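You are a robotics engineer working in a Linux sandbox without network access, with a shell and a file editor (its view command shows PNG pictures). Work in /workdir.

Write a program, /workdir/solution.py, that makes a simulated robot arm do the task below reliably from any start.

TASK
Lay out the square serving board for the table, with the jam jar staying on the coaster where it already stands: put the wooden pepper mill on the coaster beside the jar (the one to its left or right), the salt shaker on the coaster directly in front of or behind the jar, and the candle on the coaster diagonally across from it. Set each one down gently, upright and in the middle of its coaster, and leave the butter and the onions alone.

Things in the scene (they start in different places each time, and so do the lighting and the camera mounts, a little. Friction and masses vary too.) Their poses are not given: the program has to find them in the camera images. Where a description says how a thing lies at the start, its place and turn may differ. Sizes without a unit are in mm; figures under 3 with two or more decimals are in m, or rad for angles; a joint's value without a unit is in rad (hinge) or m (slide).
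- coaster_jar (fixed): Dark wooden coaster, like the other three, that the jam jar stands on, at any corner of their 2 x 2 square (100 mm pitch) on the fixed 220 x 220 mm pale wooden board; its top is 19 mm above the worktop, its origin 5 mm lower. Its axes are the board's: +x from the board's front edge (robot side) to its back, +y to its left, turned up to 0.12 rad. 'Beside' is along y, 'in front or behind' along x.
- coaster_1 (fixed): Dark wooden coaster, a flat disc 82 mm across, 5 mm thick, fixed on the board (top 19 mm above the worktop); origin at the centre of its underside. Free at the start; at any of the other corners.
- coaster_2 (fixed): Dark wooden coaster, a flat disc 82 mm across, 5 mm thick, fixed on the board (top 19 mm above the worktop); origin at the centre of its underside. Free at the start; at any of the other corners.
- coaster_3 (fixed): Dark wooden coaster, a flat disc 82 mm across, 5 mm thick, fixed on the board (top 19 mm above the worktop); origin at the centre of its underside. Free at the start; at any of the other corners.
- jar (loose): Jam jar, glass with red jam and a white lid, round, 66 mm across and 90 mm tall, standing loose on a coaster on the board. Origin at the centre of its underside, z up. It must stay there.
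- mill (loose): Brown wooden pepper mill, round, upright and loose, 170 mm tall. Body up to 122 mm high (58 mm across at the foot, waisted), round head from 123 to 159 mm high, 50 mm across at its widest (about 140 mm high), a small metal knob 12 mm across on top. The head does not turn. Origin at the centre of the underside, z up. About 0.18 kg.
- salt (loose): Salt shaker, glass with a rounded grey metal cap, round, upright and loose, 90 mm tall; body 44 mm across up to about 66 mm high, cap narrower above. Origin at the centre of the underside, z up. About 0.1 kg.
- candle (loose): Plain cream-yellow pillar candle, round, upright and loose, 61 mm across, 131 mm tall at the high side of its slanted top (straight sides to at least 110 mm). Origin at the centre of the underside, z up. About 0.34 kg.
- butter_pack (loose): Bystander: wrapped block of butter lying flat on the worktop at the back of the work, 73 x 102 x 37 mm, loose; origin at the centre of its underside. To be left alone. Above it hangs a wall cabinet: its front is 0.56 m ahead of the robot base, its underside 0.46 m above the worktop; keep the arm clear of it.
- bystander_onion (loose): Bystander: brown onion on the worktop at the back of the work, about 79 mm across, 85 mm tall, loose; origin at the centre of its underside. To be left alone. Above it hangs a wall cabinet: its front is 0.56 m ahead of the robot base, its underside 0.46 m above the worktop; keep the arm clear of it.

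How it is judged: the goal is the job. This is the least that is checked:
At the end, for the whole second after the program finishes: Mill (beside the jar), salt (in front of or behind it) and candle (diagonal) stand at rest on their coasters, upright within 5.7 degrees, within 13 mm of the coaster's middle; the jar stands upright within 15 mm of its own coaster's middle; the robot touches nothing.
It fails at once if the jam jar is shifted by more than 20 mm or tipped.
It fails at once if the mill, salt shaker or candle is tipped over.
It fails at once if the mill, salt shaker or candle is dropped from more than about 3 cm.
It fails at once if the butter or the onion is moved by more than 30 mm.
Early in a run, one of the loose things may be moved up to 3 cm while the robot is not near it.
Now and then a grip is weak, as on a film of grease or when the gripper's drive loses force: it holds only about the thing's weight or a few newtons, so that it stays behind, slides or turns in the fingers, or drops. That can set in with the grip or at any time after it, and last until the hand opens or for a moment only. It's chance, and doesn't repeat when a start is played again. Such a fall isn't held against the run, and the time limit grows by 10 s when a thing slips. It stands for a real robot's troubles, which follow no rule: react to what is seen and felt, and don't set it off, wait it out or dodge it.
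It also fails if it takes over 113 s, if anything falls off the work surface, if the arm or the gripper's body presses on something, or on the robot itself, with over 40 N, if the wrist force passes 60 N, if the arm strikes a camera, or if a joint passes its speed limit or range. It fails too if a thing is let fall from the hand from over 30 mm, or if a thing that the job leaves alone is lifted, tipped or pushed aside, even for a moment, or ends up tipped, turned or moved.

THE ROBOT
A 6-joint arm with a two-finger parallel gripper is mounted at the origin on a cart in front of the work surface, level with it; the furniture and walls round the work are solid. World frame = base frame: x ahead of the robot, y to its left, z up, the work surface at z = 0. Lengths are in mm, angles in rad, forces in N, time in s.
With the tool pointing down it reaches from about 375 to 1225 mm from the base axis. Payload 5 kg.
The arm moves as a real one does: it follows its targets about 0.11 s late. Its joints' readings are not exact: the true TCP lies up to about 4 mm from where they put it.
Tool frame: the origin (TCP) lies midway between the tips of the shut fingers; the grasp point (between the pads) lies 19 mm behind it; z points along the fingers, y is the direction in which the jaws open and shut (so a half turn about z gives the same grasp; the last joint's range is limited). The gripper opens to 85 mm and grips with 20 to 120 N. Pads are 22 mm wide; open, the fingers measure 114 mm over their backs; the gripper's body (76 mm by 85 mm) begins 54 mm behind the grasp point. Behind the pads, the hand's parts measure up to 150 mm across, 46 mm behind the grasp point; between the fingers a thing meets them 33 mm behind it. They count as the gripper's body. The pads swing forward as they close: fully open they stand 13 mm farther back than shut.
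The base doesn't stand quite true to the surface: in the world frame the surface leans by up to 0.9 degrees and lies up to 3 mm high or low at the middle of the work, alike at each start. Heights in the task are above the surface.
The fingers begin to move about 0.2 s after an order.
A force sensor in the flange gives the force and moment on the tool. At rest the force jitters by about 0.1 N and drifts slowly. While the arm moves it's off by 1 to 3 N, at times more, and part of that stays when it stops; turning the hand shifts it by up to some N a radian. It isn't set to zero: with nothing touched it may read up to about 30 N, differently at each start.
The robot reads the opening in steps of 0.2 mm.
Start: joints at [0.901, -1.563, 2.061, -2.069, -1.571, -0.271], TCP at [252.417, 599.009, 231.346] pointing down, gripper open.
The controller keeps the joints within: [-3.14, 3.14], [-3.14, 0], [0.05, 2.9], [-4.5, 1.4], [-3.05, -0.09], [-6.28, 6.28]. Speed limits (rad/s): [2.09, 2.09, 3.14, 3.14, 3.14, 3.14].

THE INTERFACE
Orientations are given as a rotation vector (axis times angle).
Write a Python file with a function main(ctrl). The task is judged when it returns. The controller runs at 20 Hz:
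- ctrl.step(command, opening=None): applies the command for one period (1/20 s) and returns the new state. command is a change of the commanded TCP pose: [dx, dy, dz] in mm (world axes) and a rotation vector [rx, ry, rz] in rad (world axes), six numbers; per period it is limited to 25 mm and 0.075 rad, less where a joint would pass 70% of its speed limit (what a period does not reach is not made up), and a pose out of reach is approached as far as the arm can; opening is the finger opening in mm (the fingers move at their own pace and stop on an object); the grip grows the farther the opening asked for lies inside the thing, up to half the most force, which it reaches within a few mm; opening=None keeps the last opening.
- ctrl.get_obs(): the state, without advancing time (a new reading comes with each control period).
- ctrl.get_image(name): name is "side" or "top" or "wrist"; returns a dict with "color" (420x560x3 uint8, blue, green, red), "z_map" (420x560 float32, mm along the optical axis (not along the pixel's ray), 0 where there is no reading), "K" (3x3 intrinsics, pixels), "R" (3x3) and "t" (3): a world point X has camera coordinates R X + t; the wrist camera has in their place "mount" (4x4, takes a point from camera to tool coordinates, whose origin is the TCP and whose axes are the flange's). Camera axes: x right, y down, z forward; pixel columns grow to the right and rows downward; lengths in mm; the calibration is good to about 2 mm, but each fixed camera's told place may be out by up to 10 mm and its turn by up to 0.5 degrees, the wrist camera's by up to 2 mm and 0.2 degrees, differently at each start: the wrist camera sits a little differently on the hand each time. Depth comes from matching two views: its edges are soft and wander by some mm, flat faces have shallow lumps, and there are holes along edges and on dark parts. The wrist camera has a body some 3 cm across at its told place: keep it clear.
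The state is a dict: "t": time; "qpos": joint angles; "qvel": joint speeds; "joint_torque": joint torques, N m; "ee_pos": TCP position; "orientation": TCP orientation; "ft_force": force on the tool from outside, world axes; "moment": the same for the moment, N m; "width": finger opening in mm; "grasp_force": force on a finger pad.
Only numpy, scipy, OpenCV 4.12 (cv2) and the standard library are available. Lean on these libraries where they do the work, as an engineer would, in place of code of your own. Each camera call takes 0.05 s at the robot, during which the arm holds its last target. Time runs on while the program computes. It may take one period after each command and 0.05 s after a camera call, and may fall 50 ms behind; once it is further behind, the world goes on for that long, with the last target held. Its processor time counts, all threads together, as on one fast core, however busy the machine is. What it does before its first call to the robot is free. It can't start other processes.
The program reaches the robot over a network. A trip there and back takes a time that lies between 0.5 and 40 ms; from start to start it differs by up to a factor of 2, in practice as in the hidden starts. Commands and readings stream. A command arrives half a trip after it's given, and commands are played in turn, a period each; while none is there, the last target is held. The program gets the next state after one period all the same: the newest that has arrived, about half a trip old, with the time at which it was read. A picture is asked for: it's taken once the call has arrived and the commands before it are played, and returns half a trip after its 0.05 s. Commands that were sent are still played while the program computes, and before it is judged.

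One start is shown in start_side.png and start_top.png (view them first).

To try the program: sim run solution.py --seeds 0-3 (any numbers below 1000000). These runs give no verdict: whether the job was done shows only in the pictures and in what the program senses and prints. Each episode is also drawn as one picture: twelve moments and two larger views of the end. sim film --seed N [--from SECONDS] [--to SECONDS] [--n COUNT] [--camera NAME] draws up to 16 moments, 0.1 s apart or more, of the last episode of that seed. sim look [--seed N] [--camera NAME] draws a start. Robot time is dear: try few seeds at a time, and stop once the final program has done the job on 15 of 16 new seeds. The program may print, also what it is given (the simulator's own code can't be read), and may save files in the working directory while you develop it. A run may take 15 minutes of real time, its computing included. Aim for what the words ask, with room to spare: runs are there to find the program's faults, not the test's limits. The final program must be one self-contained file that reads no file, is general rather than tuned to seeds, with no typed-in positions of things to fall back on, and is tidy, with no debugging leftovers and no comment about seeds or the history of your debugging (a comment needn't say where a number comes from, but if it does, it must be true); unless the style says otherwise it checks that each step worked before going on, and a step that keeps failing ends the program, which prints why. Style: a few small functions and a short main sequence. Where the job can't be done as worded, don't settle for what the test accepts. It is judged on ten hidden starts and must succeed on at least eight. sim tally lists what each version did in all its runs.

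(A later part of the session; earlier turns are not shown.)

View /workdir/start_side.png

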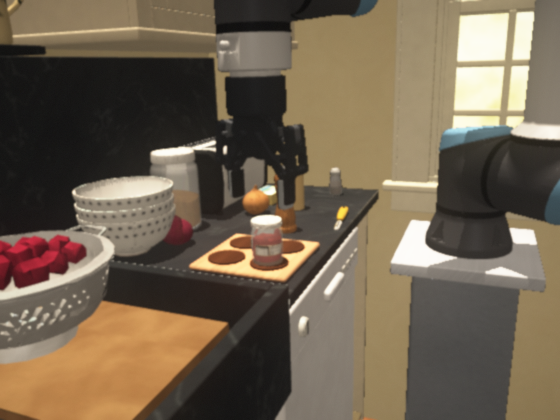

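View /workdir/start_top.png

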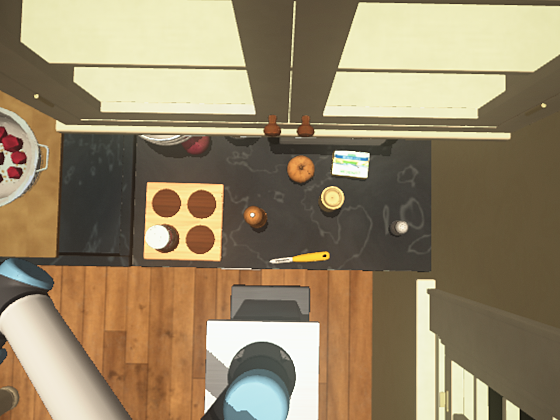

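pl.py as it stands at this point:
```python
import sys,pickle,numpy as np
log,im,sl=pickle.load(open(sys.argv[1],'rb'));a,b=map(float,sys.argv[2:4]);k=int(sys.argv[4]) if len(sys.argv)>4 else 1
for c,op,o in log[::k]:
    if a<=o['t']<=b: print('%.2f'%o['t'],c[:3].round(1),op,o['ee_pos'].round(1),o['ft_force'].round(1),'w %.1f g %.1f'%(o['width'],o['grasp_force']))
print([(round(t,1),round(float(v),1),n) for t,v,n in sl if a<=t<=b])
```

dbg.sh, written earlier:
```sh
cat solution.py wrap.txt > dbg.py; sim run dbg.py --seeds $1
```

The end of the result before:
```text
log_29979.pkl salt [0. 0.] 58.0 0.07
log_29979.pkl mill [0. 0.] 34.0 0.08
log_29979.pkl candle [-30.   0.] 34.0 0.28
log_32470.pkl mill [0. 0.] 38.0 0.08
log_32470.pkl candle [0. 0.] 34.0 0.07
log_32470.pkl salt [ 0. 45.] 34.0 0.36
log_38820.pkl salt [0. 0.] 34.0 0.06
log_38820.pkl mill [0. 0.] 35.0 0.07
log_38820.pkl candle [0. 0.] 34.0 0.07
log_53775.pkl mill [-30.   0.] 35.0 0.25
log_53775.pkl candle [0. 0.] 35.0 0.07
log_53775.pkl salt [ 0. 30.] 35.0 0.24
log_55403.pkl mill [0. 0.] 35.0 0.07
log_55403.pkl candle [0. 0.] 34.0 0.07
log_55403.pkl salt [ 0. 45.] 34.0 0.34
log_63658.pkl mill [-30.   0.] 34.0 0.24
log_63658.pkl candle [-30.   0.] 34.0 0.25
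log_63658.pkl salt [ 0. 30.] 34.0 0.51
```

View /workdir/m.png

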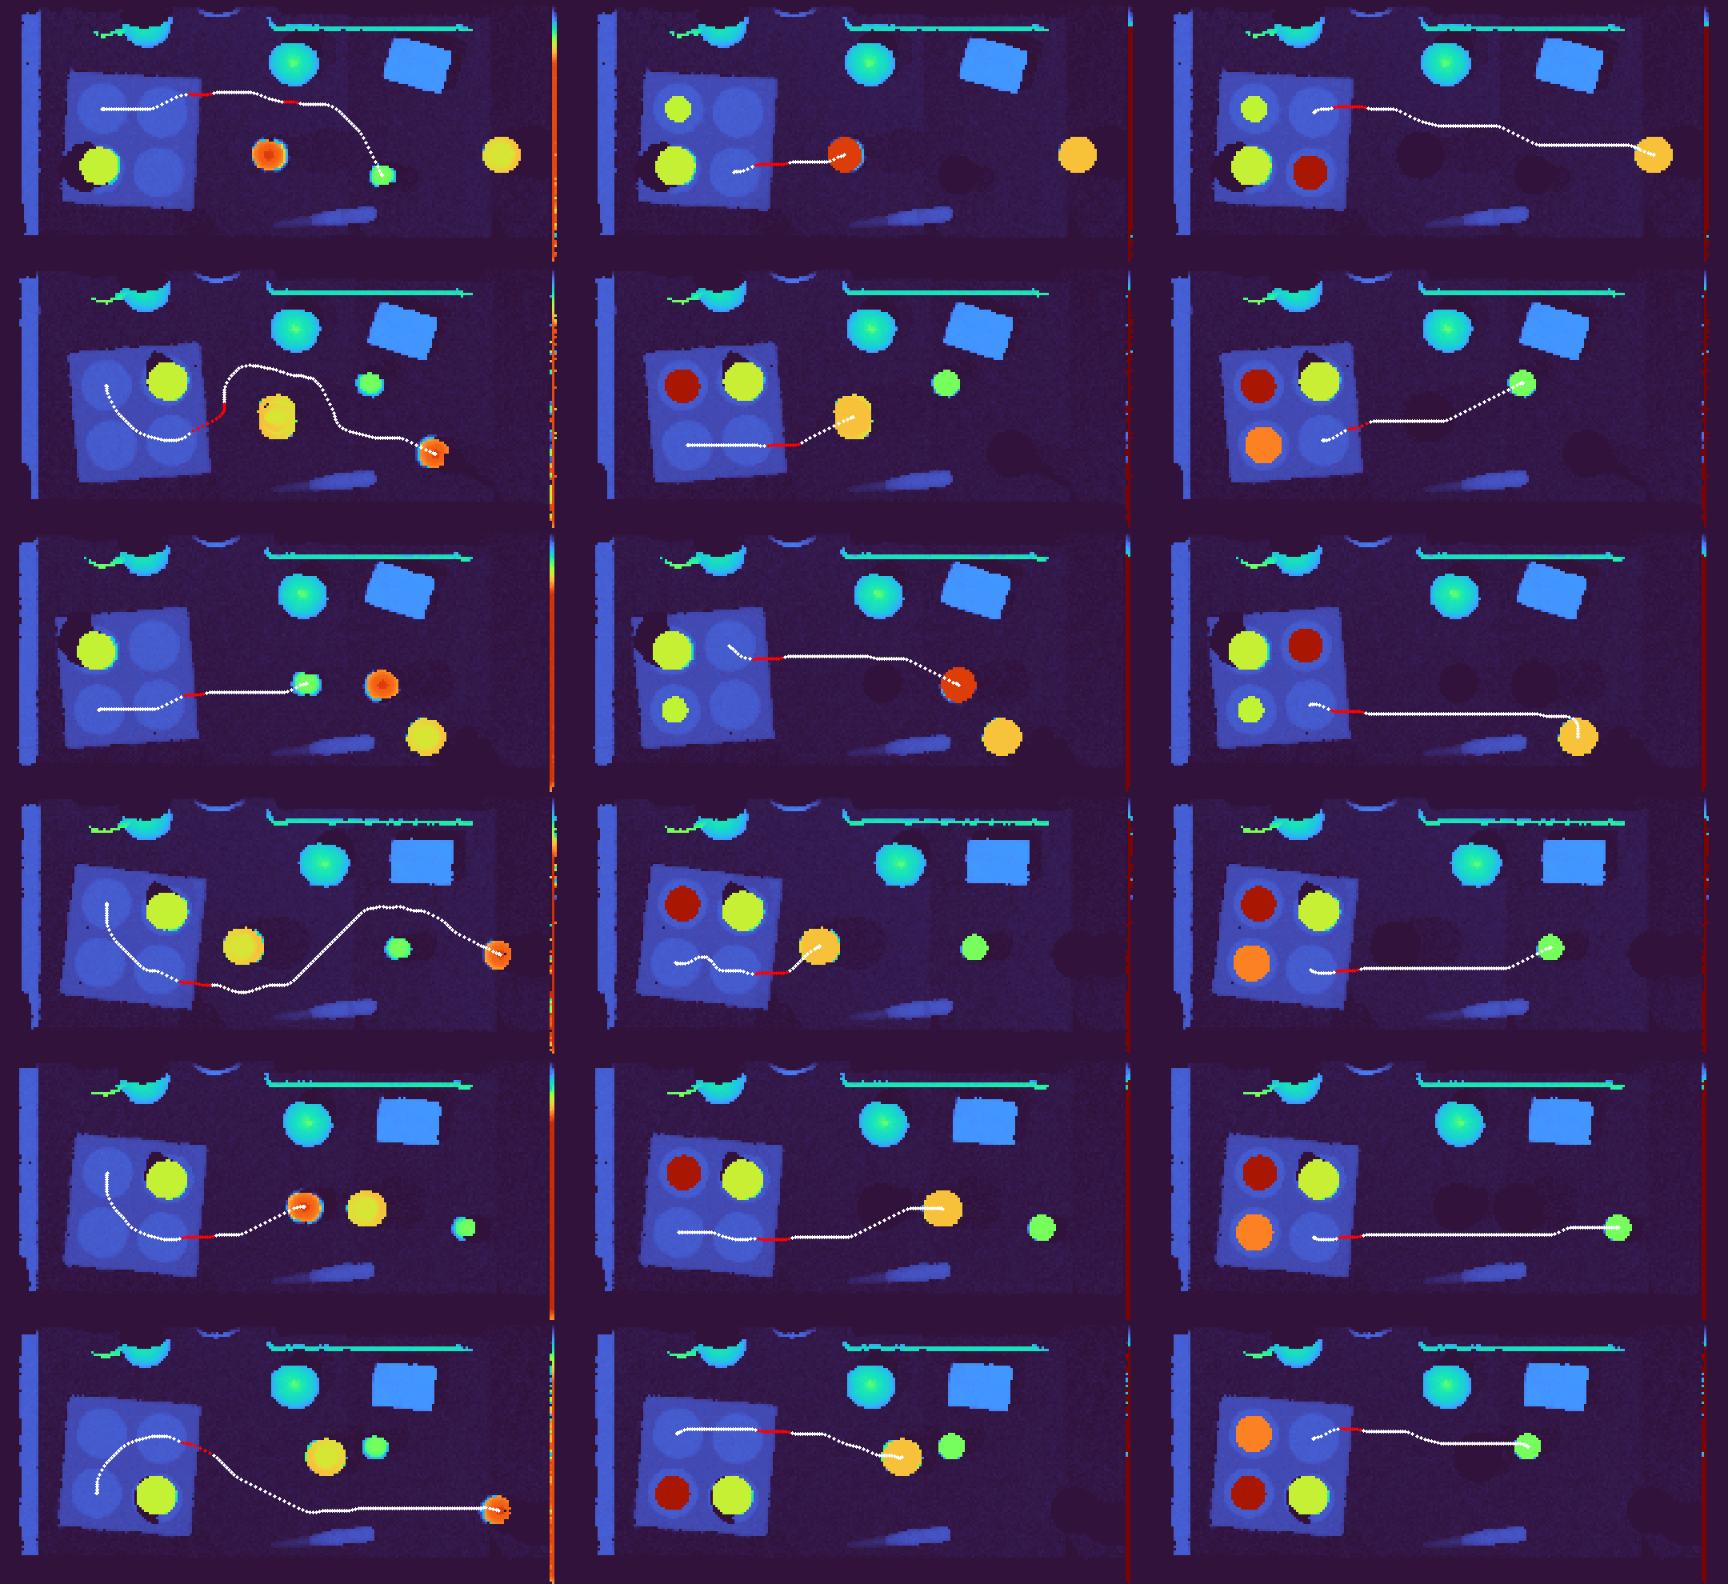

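```bash
cd /workdir; rm log_*; sh dbg.sh 12-13
cat > inj.txt <<'E'

_w=Grip.watch;_done=set()
def _watch(self):
    y=self.arm.pose[1]
    lim={'mill':-10,'salt':140,'candle':185}[self.name]
    if self.name not in _done and y>lim and self.steps>20:
        _done.add(self.name);print('   inject',self.name,self.arm.obs['t'],self.arm.pose.round())
        self.inj=0
    if getattr(self,'inj',9)<3:
        self.inj+=1
        st=self.arm.ctrl.step;op=self.shape.grip_width+3 if self.inj<3 else self.order
        def once(c,o=None):
            self.arm.ctrl.step=st;return st(c,op)
        self.arm.ctrl.step=once
    _w(self)
Grip.watch=_watch
E
cat solution.py wrap.txt inj.txt > inj.py; sim run inj.py --seeds 2-3
```

```text
seed 12: ran (65.88 s, 1.5 s of it while the program computed)
  peaks (forces smoothed over 0.04 s; joint_speed as a share of its limit): {'wrist_N': 11.77, 'joint_speed': 0.47}
  printed:
       plan mill [ 380.5 -393.6] [409.3 276.9] yaw [-30.   0.] maxh 35.0 n 157
    6 s: moving the mill
       plan candle [ 469.7 -104.1] [508.7 268.8] yaw [-45.   0.] maxh 34.0 n 94
    28 s: moving the candle
       plan salt [ 487.5 -185.7] [500.6 169.7] yaw [ 0. 30.] maxh 34.0 n 90
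    47 s: moving the salt
    Done. Off centre: mill 1.8 mm, salt 1.8 mm, candle 2.6 mm, jar 4.9 mm
    /workdir/log_63658.pkl
seed 13: ran (61.81 s, 0.99 s of it while the program computed)
  peaks (forces smoothed over 0.04 s; joint_speed as a share of its limit): {'wrist_N': 13.03, 'joint_speed': 0.47}
  printed:
       plan salt [ 405.7 -199.4] [516.3 267.6] yaw [0. 0.] maxh 58.0 n 113
    6 s: moving the salt
       plan mill [439.5 -10.1] [410.9 174.5] yaw [0. 0.] maxh 34.0 n 43
    26 s: moving the mill
       plan candle [ 440.2 -398.4] [510.2 168.3] yaw [-30.   0.] maxh 35.0 n 133
    41 s: moving the candle
    Done. Off centre: mill 0.1 mm, salt 4.0 mm, candle 2.0 mm, jar 4.0 mm
    /workdir/log_29979.pkl
seed 12 drawn, picture: /workdir/pics/film_24_12.png
seed 13 drawn, picture: /workdir/pics/film_24_13.png
2 run
seed 2: ran (55.9 s, 1.25 s of it while the program computed)
  peaks (forces smoothed over 0.04 s; joint_speed as a share of its limit): {'wrist_N': 14.25, 'joint_speed': 0.46}
  printed:
       plan salt [410.3 -99. ] [495.2 258.3] yaw [0. 0.] maxh 34.0 n 85
    6 s: moving the salt
    14 s: the grip on the salt gave way
       plan salt [410.8 -99.1] [495.2 258.3] yaw [0. 0.] maxh 35.0 n 86
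    18 s: moving the salt
       inject salt 27.225 [419. 141.  82.   0.   0.]
    31 s: the grip on the salt gave way
    surveying: not seen standing upright: salt
    surveying: not seen standing upright: salt
    surveying: not seen standing upright: salt
    surveying: not seen standing upright: salt
    surveying: not seen standing upright: salt
    Stopped: surveying failed 5 times
    /workdir/log_34784.pkl
seed 3: ran (102.4 s, 1.68 s of it while the program computed)
  peaks (forces smoothed over 0.04 s; joint_speed as a share of its limit): {'wrist_N': 16.34, 'joint_speed': 0.46}
  printed:
       plan mill [ 406.3 -273. ] [512.1 259.4] yaw [0. 0.] maxh 34.0 n 123
    6 s: moving the mill
    16 s: the grip on the mill gave way
       plan mill [ 488.9 -240.4] [512.1 259.4] yaw [0. 0.] maxh 34.0 n 111
    21 s: moving the mill
       inject mill 29.2083 [443.  -7. 126.   0.   0.]
    32 s: the grip on the mill gave way
       plan mill [435.1  -3. ] [512.1 259.4] yaw [0. 0.] maxh 35.0 n 70
    35 s: moving the mill
       plan candle [ 430.7 -164.6] [412.9 257.8] yaw [0. 0.] maxh 34.0 n 107
    50 s: moving the candle
       inject candle 59.4333 [417. 188. 124.   0.   0.]
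    63 s: the grip on the candle gave way
       plan candle [413.9 197.4] [412.9 257.8] yaw [0. 0.] maxh 34.0 n 24
    63 s: moving the candle
       plan salt [516.6  35.3] [414.4 158.3] yaw [ 0. 45.] maxh 34.0 n 36
    73 s: moving the salt
       inject salt 83.425 [423. 142.  83.   0.   1.]
    87 s: the grip on the salt gave way
       plan salt [416.6 150.8] [414.4 158.3] yaw [45. 45.] maxh 33.0 n 13
    88 s: moving the salt
    93 s: the grip on the salt is weak
    Done. Off centre: mill 2.3 mm, salt 1.2 mm, candle 2.1 mm, jar 2.6 mm
    /workdir/log_48527.pkl
seed 2 drawn, picture: /workdir/pics/film_26_2.png
seed 3 drawn, picture: /workdir/pics/film_26_3.png
2 run
```

```bash
cd /workdir; python3 pl.py log_34784.pkl 27.1 30.5 1; sim film --seed 2 --from 27.1 --to 31 --n 16 --camera wrist; python3 pl.py log_48527.pkl 11 14 2
```

```text
27.12 [4.1 2.8 0. ] None [402.  130.1  82.1] [ -2.7  -5.1 -20.1] w 33.5 g 59.0
27.18 [4.3 2.5 0. ] None [405.5 133.   82.1] [ -2.2  -5.5 -19.2] w 33.5 g 59.0
27.23 [4.4 2.3 0. ] None [409.4 135.7  82.2] [ -1.5  -6.  -20.2] w 33.5 g 59.0
27.33 [4.4 2.3 0. ] 41 [417.  140.2  82.3] [ -2.4  -5.6 -19. ] w 33.5 g 59.0
27.38 [4.4 2.3 0. ] 41 [419.4 141.7  82.2] [ -3.4  -5.4 -19.5] w 33.5 g 59.0
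27.43 [4.3 2.4 0. ] 29 [422.7 143.5  82.1] [ -3.8  -6.2 -18.9] w 33.5 g 59.0
27.48 [4.3 2.6 0. ] None [426.7 145.7  82.2] [ -2.   -6.3 -19.5] w 33.5 g 59.0
27.53 [4.  2.9 0. ] None [430.9 148.   82.2] [ -2.4  -6.1 -18. ] w 38.2 g 0.0
27.58 [-9.4 -6.   0. ] None [435.  150.4  82.3] [ -0.1  -4.1 -19. ] w 40.8 g 0.0
27.63 [0. 0. 0.] None [435.7 150.5  82.6] [  0.2  -5.4 -17.8] w 36.2 g 0.4
27.68 [0. 0. 0.] None [433.6 149.3  82.5] [ -1.5  -4.2 -11.7] w 31.1 g 58.5
27.73 [0. 0. 0.] None [432.2 148.7  82.5] [ -1.3  -3.7 -14.3] w 30.9 g 58.7
27.78 [0. 0. 0.] None [431.7 148.3  82.5] [ -0.7  -4.8 -14.4] w 30.9 g 58.7
27.83 [0. 0. 0.] None [431.4 148.1  82.6] [ -0.9  -5.  -14.8] w 30.9 g 58.7
27.95 [0. 0. 0.] None [431.3 148.   82.6] [ -0.9  -4.6 -14.8] w 30.9 g 58.7
28.00 [0. 0. 0.] None [431.3 148.   82.6] [ -0.6  -4.6 -15. ] w 30.9 g 58.8
28.05 [0. 0. 0.] None [431.3 148.   82.6] [ -0.9  -4.6 -15.1] w 30.9 g 58.8
28.10 [0. 0. 0.] None [431.3 148.   82.6] [ -0.7  -4.7 -14.7] w 30.9 g 58.8
28.15 [ 0.   0.  -0.3] None [431.3 148.   82.6] [ -0.7  -4.6 -14.9] w 30.9 g 58.8
28.20 [ 0.   0.  -0.3] None [431.4 148.   82.5] [ -1.1  -4.7 -12.8] w 30.9 g 58.9
28.25 [ 0.   0.  -0.3] None [431.5 148.   82.4] [ -1.5  -5.  -10. ] w 30.9 g 59.2
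28.30 [0.5 0.  1.1] None [431.7 148.   82.3] [-2.2 -4.7 -6.9] w 30.9 g 59.6
28.35 [0. 0. 0.] None [431.8 148.   82.4] [ -1.5  -4.8 -11.1] w 30.9 g 59.1
28.40 [0. 0. 0.] None [431.8 148.1  82.6] [ -1.   -4.5 -14.6] w 30.9 g 58.8
28.45 [0. 0. 0.] None [431.8 148.1  82.6] [ -1.   -4.6 -15.2] w 30.9 g 58.8
28.50 [0. 0. 0.] None [431.8 148.1  82.6] [ -0.9  -4.7 -15.3] w 30.9 g 58.8
28.55 [0. 0. 0.] None [431.8 148.1  82.7] [ -0.9  -4.9 -15.3] w 30.9 g 58.8
28.60 [0. 0. 0.] 61 [431.8 148.1  82.7] [ -0.9  -4.9 -15.3] w 30.9 g 58.8
28.65 [0. 0. 0.] 61 [431.8 148.1  82.7] [ -0.6  -4.9 -15.5] w 30.9 g 58.8
28.70 [0. 0. 0.] 61 [431.8 148.1  82.7] [ -0.9  -5.1 -15.3] w 30.9 g 58.8
28.75 [0. 0. 0.] 61 [431.8 148.1  82.7] [ -0.8  -4.8 -15.4] w 30.9 g 58.8
28.80 [0. 0. 0.] 61 [431.6 148.   82.5] [ -1.4  -5.8 -17.4] w 35.7 g 0.0
28.85 [0. 0. 0.] 61 [431.5 148.   82.4] [ -1.3  -5.4 -17.2] w 42.8 g 0.0
28.90 [0. 0. 0.] 61 [431.5 148.   82.4] [ -1.5  -5.5 -17.2] w 50.4 g 0.0
28.95 [0. 0. 0.] 61 [431.5 148.   82.4] [ -1.3  -5.5 -17.3] w 57.7 g 0.0
29.00 [0. 0. 0.] 61 [431.5 148.   82.4] [ -1.4  -5.6 -17.5] w 60.8 g 0.0
29.05 [0. 0. 0.] None [431.5 148.   82.4] [ -1.2  -5.4 -17.3] w 61.0 g 0.0
29.10 [0. 0. 0.] None [431.5 148.   82.4] [ -1.2  -5.4 -17.4] w 61.0 g 0.0
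29.15 [0. 0. 0.] None [431.5 148.   82.4] [ -1.2  -5.4 -17.3] w 61.0 g 0.0
29.20 [0. 0. 0.] None [431.5 148.   82.4] [ -1.3  -5.4 -17.3] w 61.0 g 0.0
29.25 [-0.   0.   0.3] None [431.5 148.   82.4] [ -1.3  -5.4 -17.6] w 61.0 g 0.0
29.30 [-0.2  0.   1.3] None [431.4 148.   82.5] [ -1.3  -5.7 -17.9] w 61.0 g 0.0
29.35 [-0.5  0.   2.9] None [431.3 148.   82.9] [ -1.5  -5.2 -17.9] w 61.0 g 0.0
29.40 [-0.8  0.   4.9] None [431.  148.   84.3] [ -1.6  -5.4 -18.5] w 61.0 g 0.0
29.45 [-1.1  0.   6.5] None [430.5 148.   87. ] [ -1.1  -5.7 -18.7] w 61.0 g 0.0
29.50 [-1.2  0.   7.5] None [429.8 148.   91.4] [ -0.8  -5.4 -18.5] w 61.0 g 0.0
29.55 [-1.3  0.   7.8] None [428.9 148.   97.3] [ -0.8  -4.9 -18.7] w 61.0 g 0.0
29.60 [-1.3  0.   7.8] None [427.9 148.  104.2] [ -1.5  -6.2 -18.4] w 61.0 g 0.0
29.65 [-1.3  0.   7.8] None [426.8 148.  111.7] [ -1.6  -5.7 -17.3] w 61.0 g 0.0
29.70 [-1.3  0.   7.8] None [425.6 148.  119.4] [ -1.9  -4.8 -18. ] w 61.0 g 0.0
29.75 [-1.3  0.   7.8] None [424.4 148.  127.1] [ -3.1  -5.2 -18.6] w 61.0 g 0.0
29.80 [-1.3  0.   7.8] None [423.2 148.  134.9] [ -2.1  -6.1 -18.1] w 61.0 g 0.0
29.85 [-1.3  0.   7.8] None [421.9 148.  142.7] [ -2.1  -5.6 -18.9] w 61.0 g 0.0
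29.90 [-1.3  0.   7.8] None [420.7 148.  150.5] [ -3.   -5.9 -18.7] w 61.0 g 0.0
29.95 [-1.3  0.   7.8] None [419.4 148.  158.2] [ -2.8  -6.5 -17.8] w 61.0 g 0.0
30.00 [-1.3  0.   7.8] None [418.2 148.  166. ] [ -2.1  -6.5 -18.2] w 61.0 g 0.0
30.05 [-1.3  0.   7.8] None [416.9 148.  173.8] [ -1.4  -5.6 -18.1] w 61.0 g 0.0
30.10 [-1.3  0.   7.8] None [415.6 148.  181.5] [ -1.9  -6.3 -19. ] w 61.0 g 0.0
30.15 [-1.3  0.   7.8] None [414.4 148.  189.3] [ -2.4  -5.5 -18. ] w 61.0 g 0.0
30.20 [-1.2  0.   7.5] None [413.1 148.  197.1] [ -2.2  -5.2 -18.2] w 61.0 g 0.0
30.25 [-1.1  0.   6.5] None [411.9 148.  204.8] [ -2.2  -5.  -17.8] w 61.0 g 0.0
30.30 [-0.8  0.   4.9] None [410.8 148.  212.1] [ -1.8  -5.1 -18. ] w 61.0 g 0.0
30.35 [-0.5  0.   2.9] None [409.8 148.  218.5] [ -1.9  -5.5 -17.2] w 61.0 g 0.0
30.40 [-0.2  0.   1.3] None [409.  148.  223.6] [ -1.9  -5.5 -17.5] w 61.0 g 0.0
30.45 [-0.   0.   0.3] None [408.5 148.  227. ] [ -2.1  -5.9 -17.6] w 61.0 g 0.0
30.50 [0. 0. 0.] None [408.1 148.  228.8] [ -2.2  -5.6 -17.8] w 61.0 g 0.0
[(27.2, 0.6, 4527), (27.8, 106.0, 4527)]
picture: /workdir/pics/part_2_2.png
11.12 [ 4.6  1.8 -0. ] None [ 439.3 -269.9  123.7] [ 5.4 -1.4 -2.1] w 46.8 g 61.6
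11.22 [ 4.5  2.  -0. ] None [ 447.2 -267.1  123.7] [ 5.3 -2.  -0.9] w 46.8 g 61.6
11.38 [ 4.6  2.  -0. ] None [ 460.  -261.6  123.8] [ 5.6 -1.5 -1.3] w 46.8 g 61.6
11.48 [ 4.6  2.  -0. ] None [ 466.  -259.   123.7] [ 4.  -1.3 -2.4] w 46.8 g 61.6
11.58 [4.3 2.4 0. ] None [ 474.5 -255.4  123.7] [ 5.3 -1.4 -1.2] w 46.8 g 61.6
11.75 [4. 3. 0.] None [ 485.  -249.9  123.7] [ 5.5 -2.  -2.4] w 46.8 g 61.6
11.85 [ 3.6  3.5 -0. ] None [ 491.7 -245.1  123.7] [ 6.2 -1.4 -2. ] w 47.7 g 26.9
11.95 [-8.1 -7.6  0. ] None [ 498.7 -238.9  123.8] [ 9.5  1.6 -2. ] w 46.4 g 61.6
12.05 [0. 0. 0.] None [ 497.2 -240.1  123.7] [ 5.3 -2.1 -1.9] w 46.4 g 61.6
12.15 [0. 0. 0.] None [ 495.6 -241.6  123.7] [ 6.1 -1.3 -1.8] w 46.4 g 61.6
12.32 [ 0.   0.  -0.1] None [ 495.3 -241.9  123.7] [ 6.4 -1.1 -1.9] w 46.4 g 61.6
12.42 [ 0.   0.  -0.5] None [ 495.3 -241.9  123.6] [ 6.5 -1.1 -1.7] w 46.4 g 61.6
12.52 [ 0.   0.  -0.5] None [ 495.3 -242.   122.9] [ 6.1 -1.2 -1.8] w 46.4 g 61.6
12.62 [ 0.   0.  -0.1] None [ 495.2 -241.9  122. ] [ 6.5 -1.  -2.1] w 46.4 g 61.6
12.72 [0. 0. 0.] None [ 495.2 -241.9  121.6] [ 6.  -1.2 -1.9] w 46.4 g 61.6
12.82 [0. 0. 0.] None [ 495.2 -241.9  121.5] [ 6.  -1.2 -1.9] w 46.4 g 61.6
12.92 [ 0.   0.  -0.3] None [ 495.3 -241.9  121.4] [ 6.4 -1.2 -1.7] w 46.4 g 61.6
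13.02 [ 0.   0.  -0.3] None [ 495.3 -241.9  121. ] [ 6.2 -1.1 -1.8] w 46.4 g 61.6
13.12 [ 0.   0.  -0.3] None [ 495.2 -241.9  120.4] [ 5.7 -1.2 -1.7] w 46.4 g 61.6
13.22 [ 0.   0.  -0.3] None [ 495.2 -241.9  119.8] [ 5.9 -1.4 -1.5] w 46.4 g 61.6
13.32 [ 0.   0.  -0.3] None [ 495.2 -241.9  119.2] [ 5.8 -1.4 -1.4] w 46.4 g 61.6
13.42 [ 0.   0.  -0.3] None [ 495.2 -241.9  118.6] [ 5.9 -1.3 -1.7] w 46.4 g 61.6
13.52 [ 0.   0.  -0.3] None [ 495.2 -241.9  118. ] [ 6.1 -1.2 -1.5] w 46.4 g 61.6
13.62 [ 0.   0.  -0.3] None [ 495.2 -241.9  117.4] [ 6.2 -1.3 -1.9] w 46.4 g 61.6
13.72 [ 0.   0.  -0.3] None [ 495.2 -241.9  116.8] [ 6.1 -1.2 -1.6] w 46.4 g 61.6
13.82 [ 0.   0.  -0.3] None [ 495.2 -241.9  116.2] [ 6.1 -1.4 -1. ] w 46.4 g 61.6
13.92 [ 0.   0.  -0.3] None [ 495.2 -241.9  115.6] [ 6.1 -1.1 -1.3] w 46.4 g 61.6
[(11.3, 0.6, 10882), (11.6, 0.6, 10882), (12.2, 6.0, 10882)]
```

View /workdir/pics/part_2_2.png

View /workdir/pics/film_26_2.png

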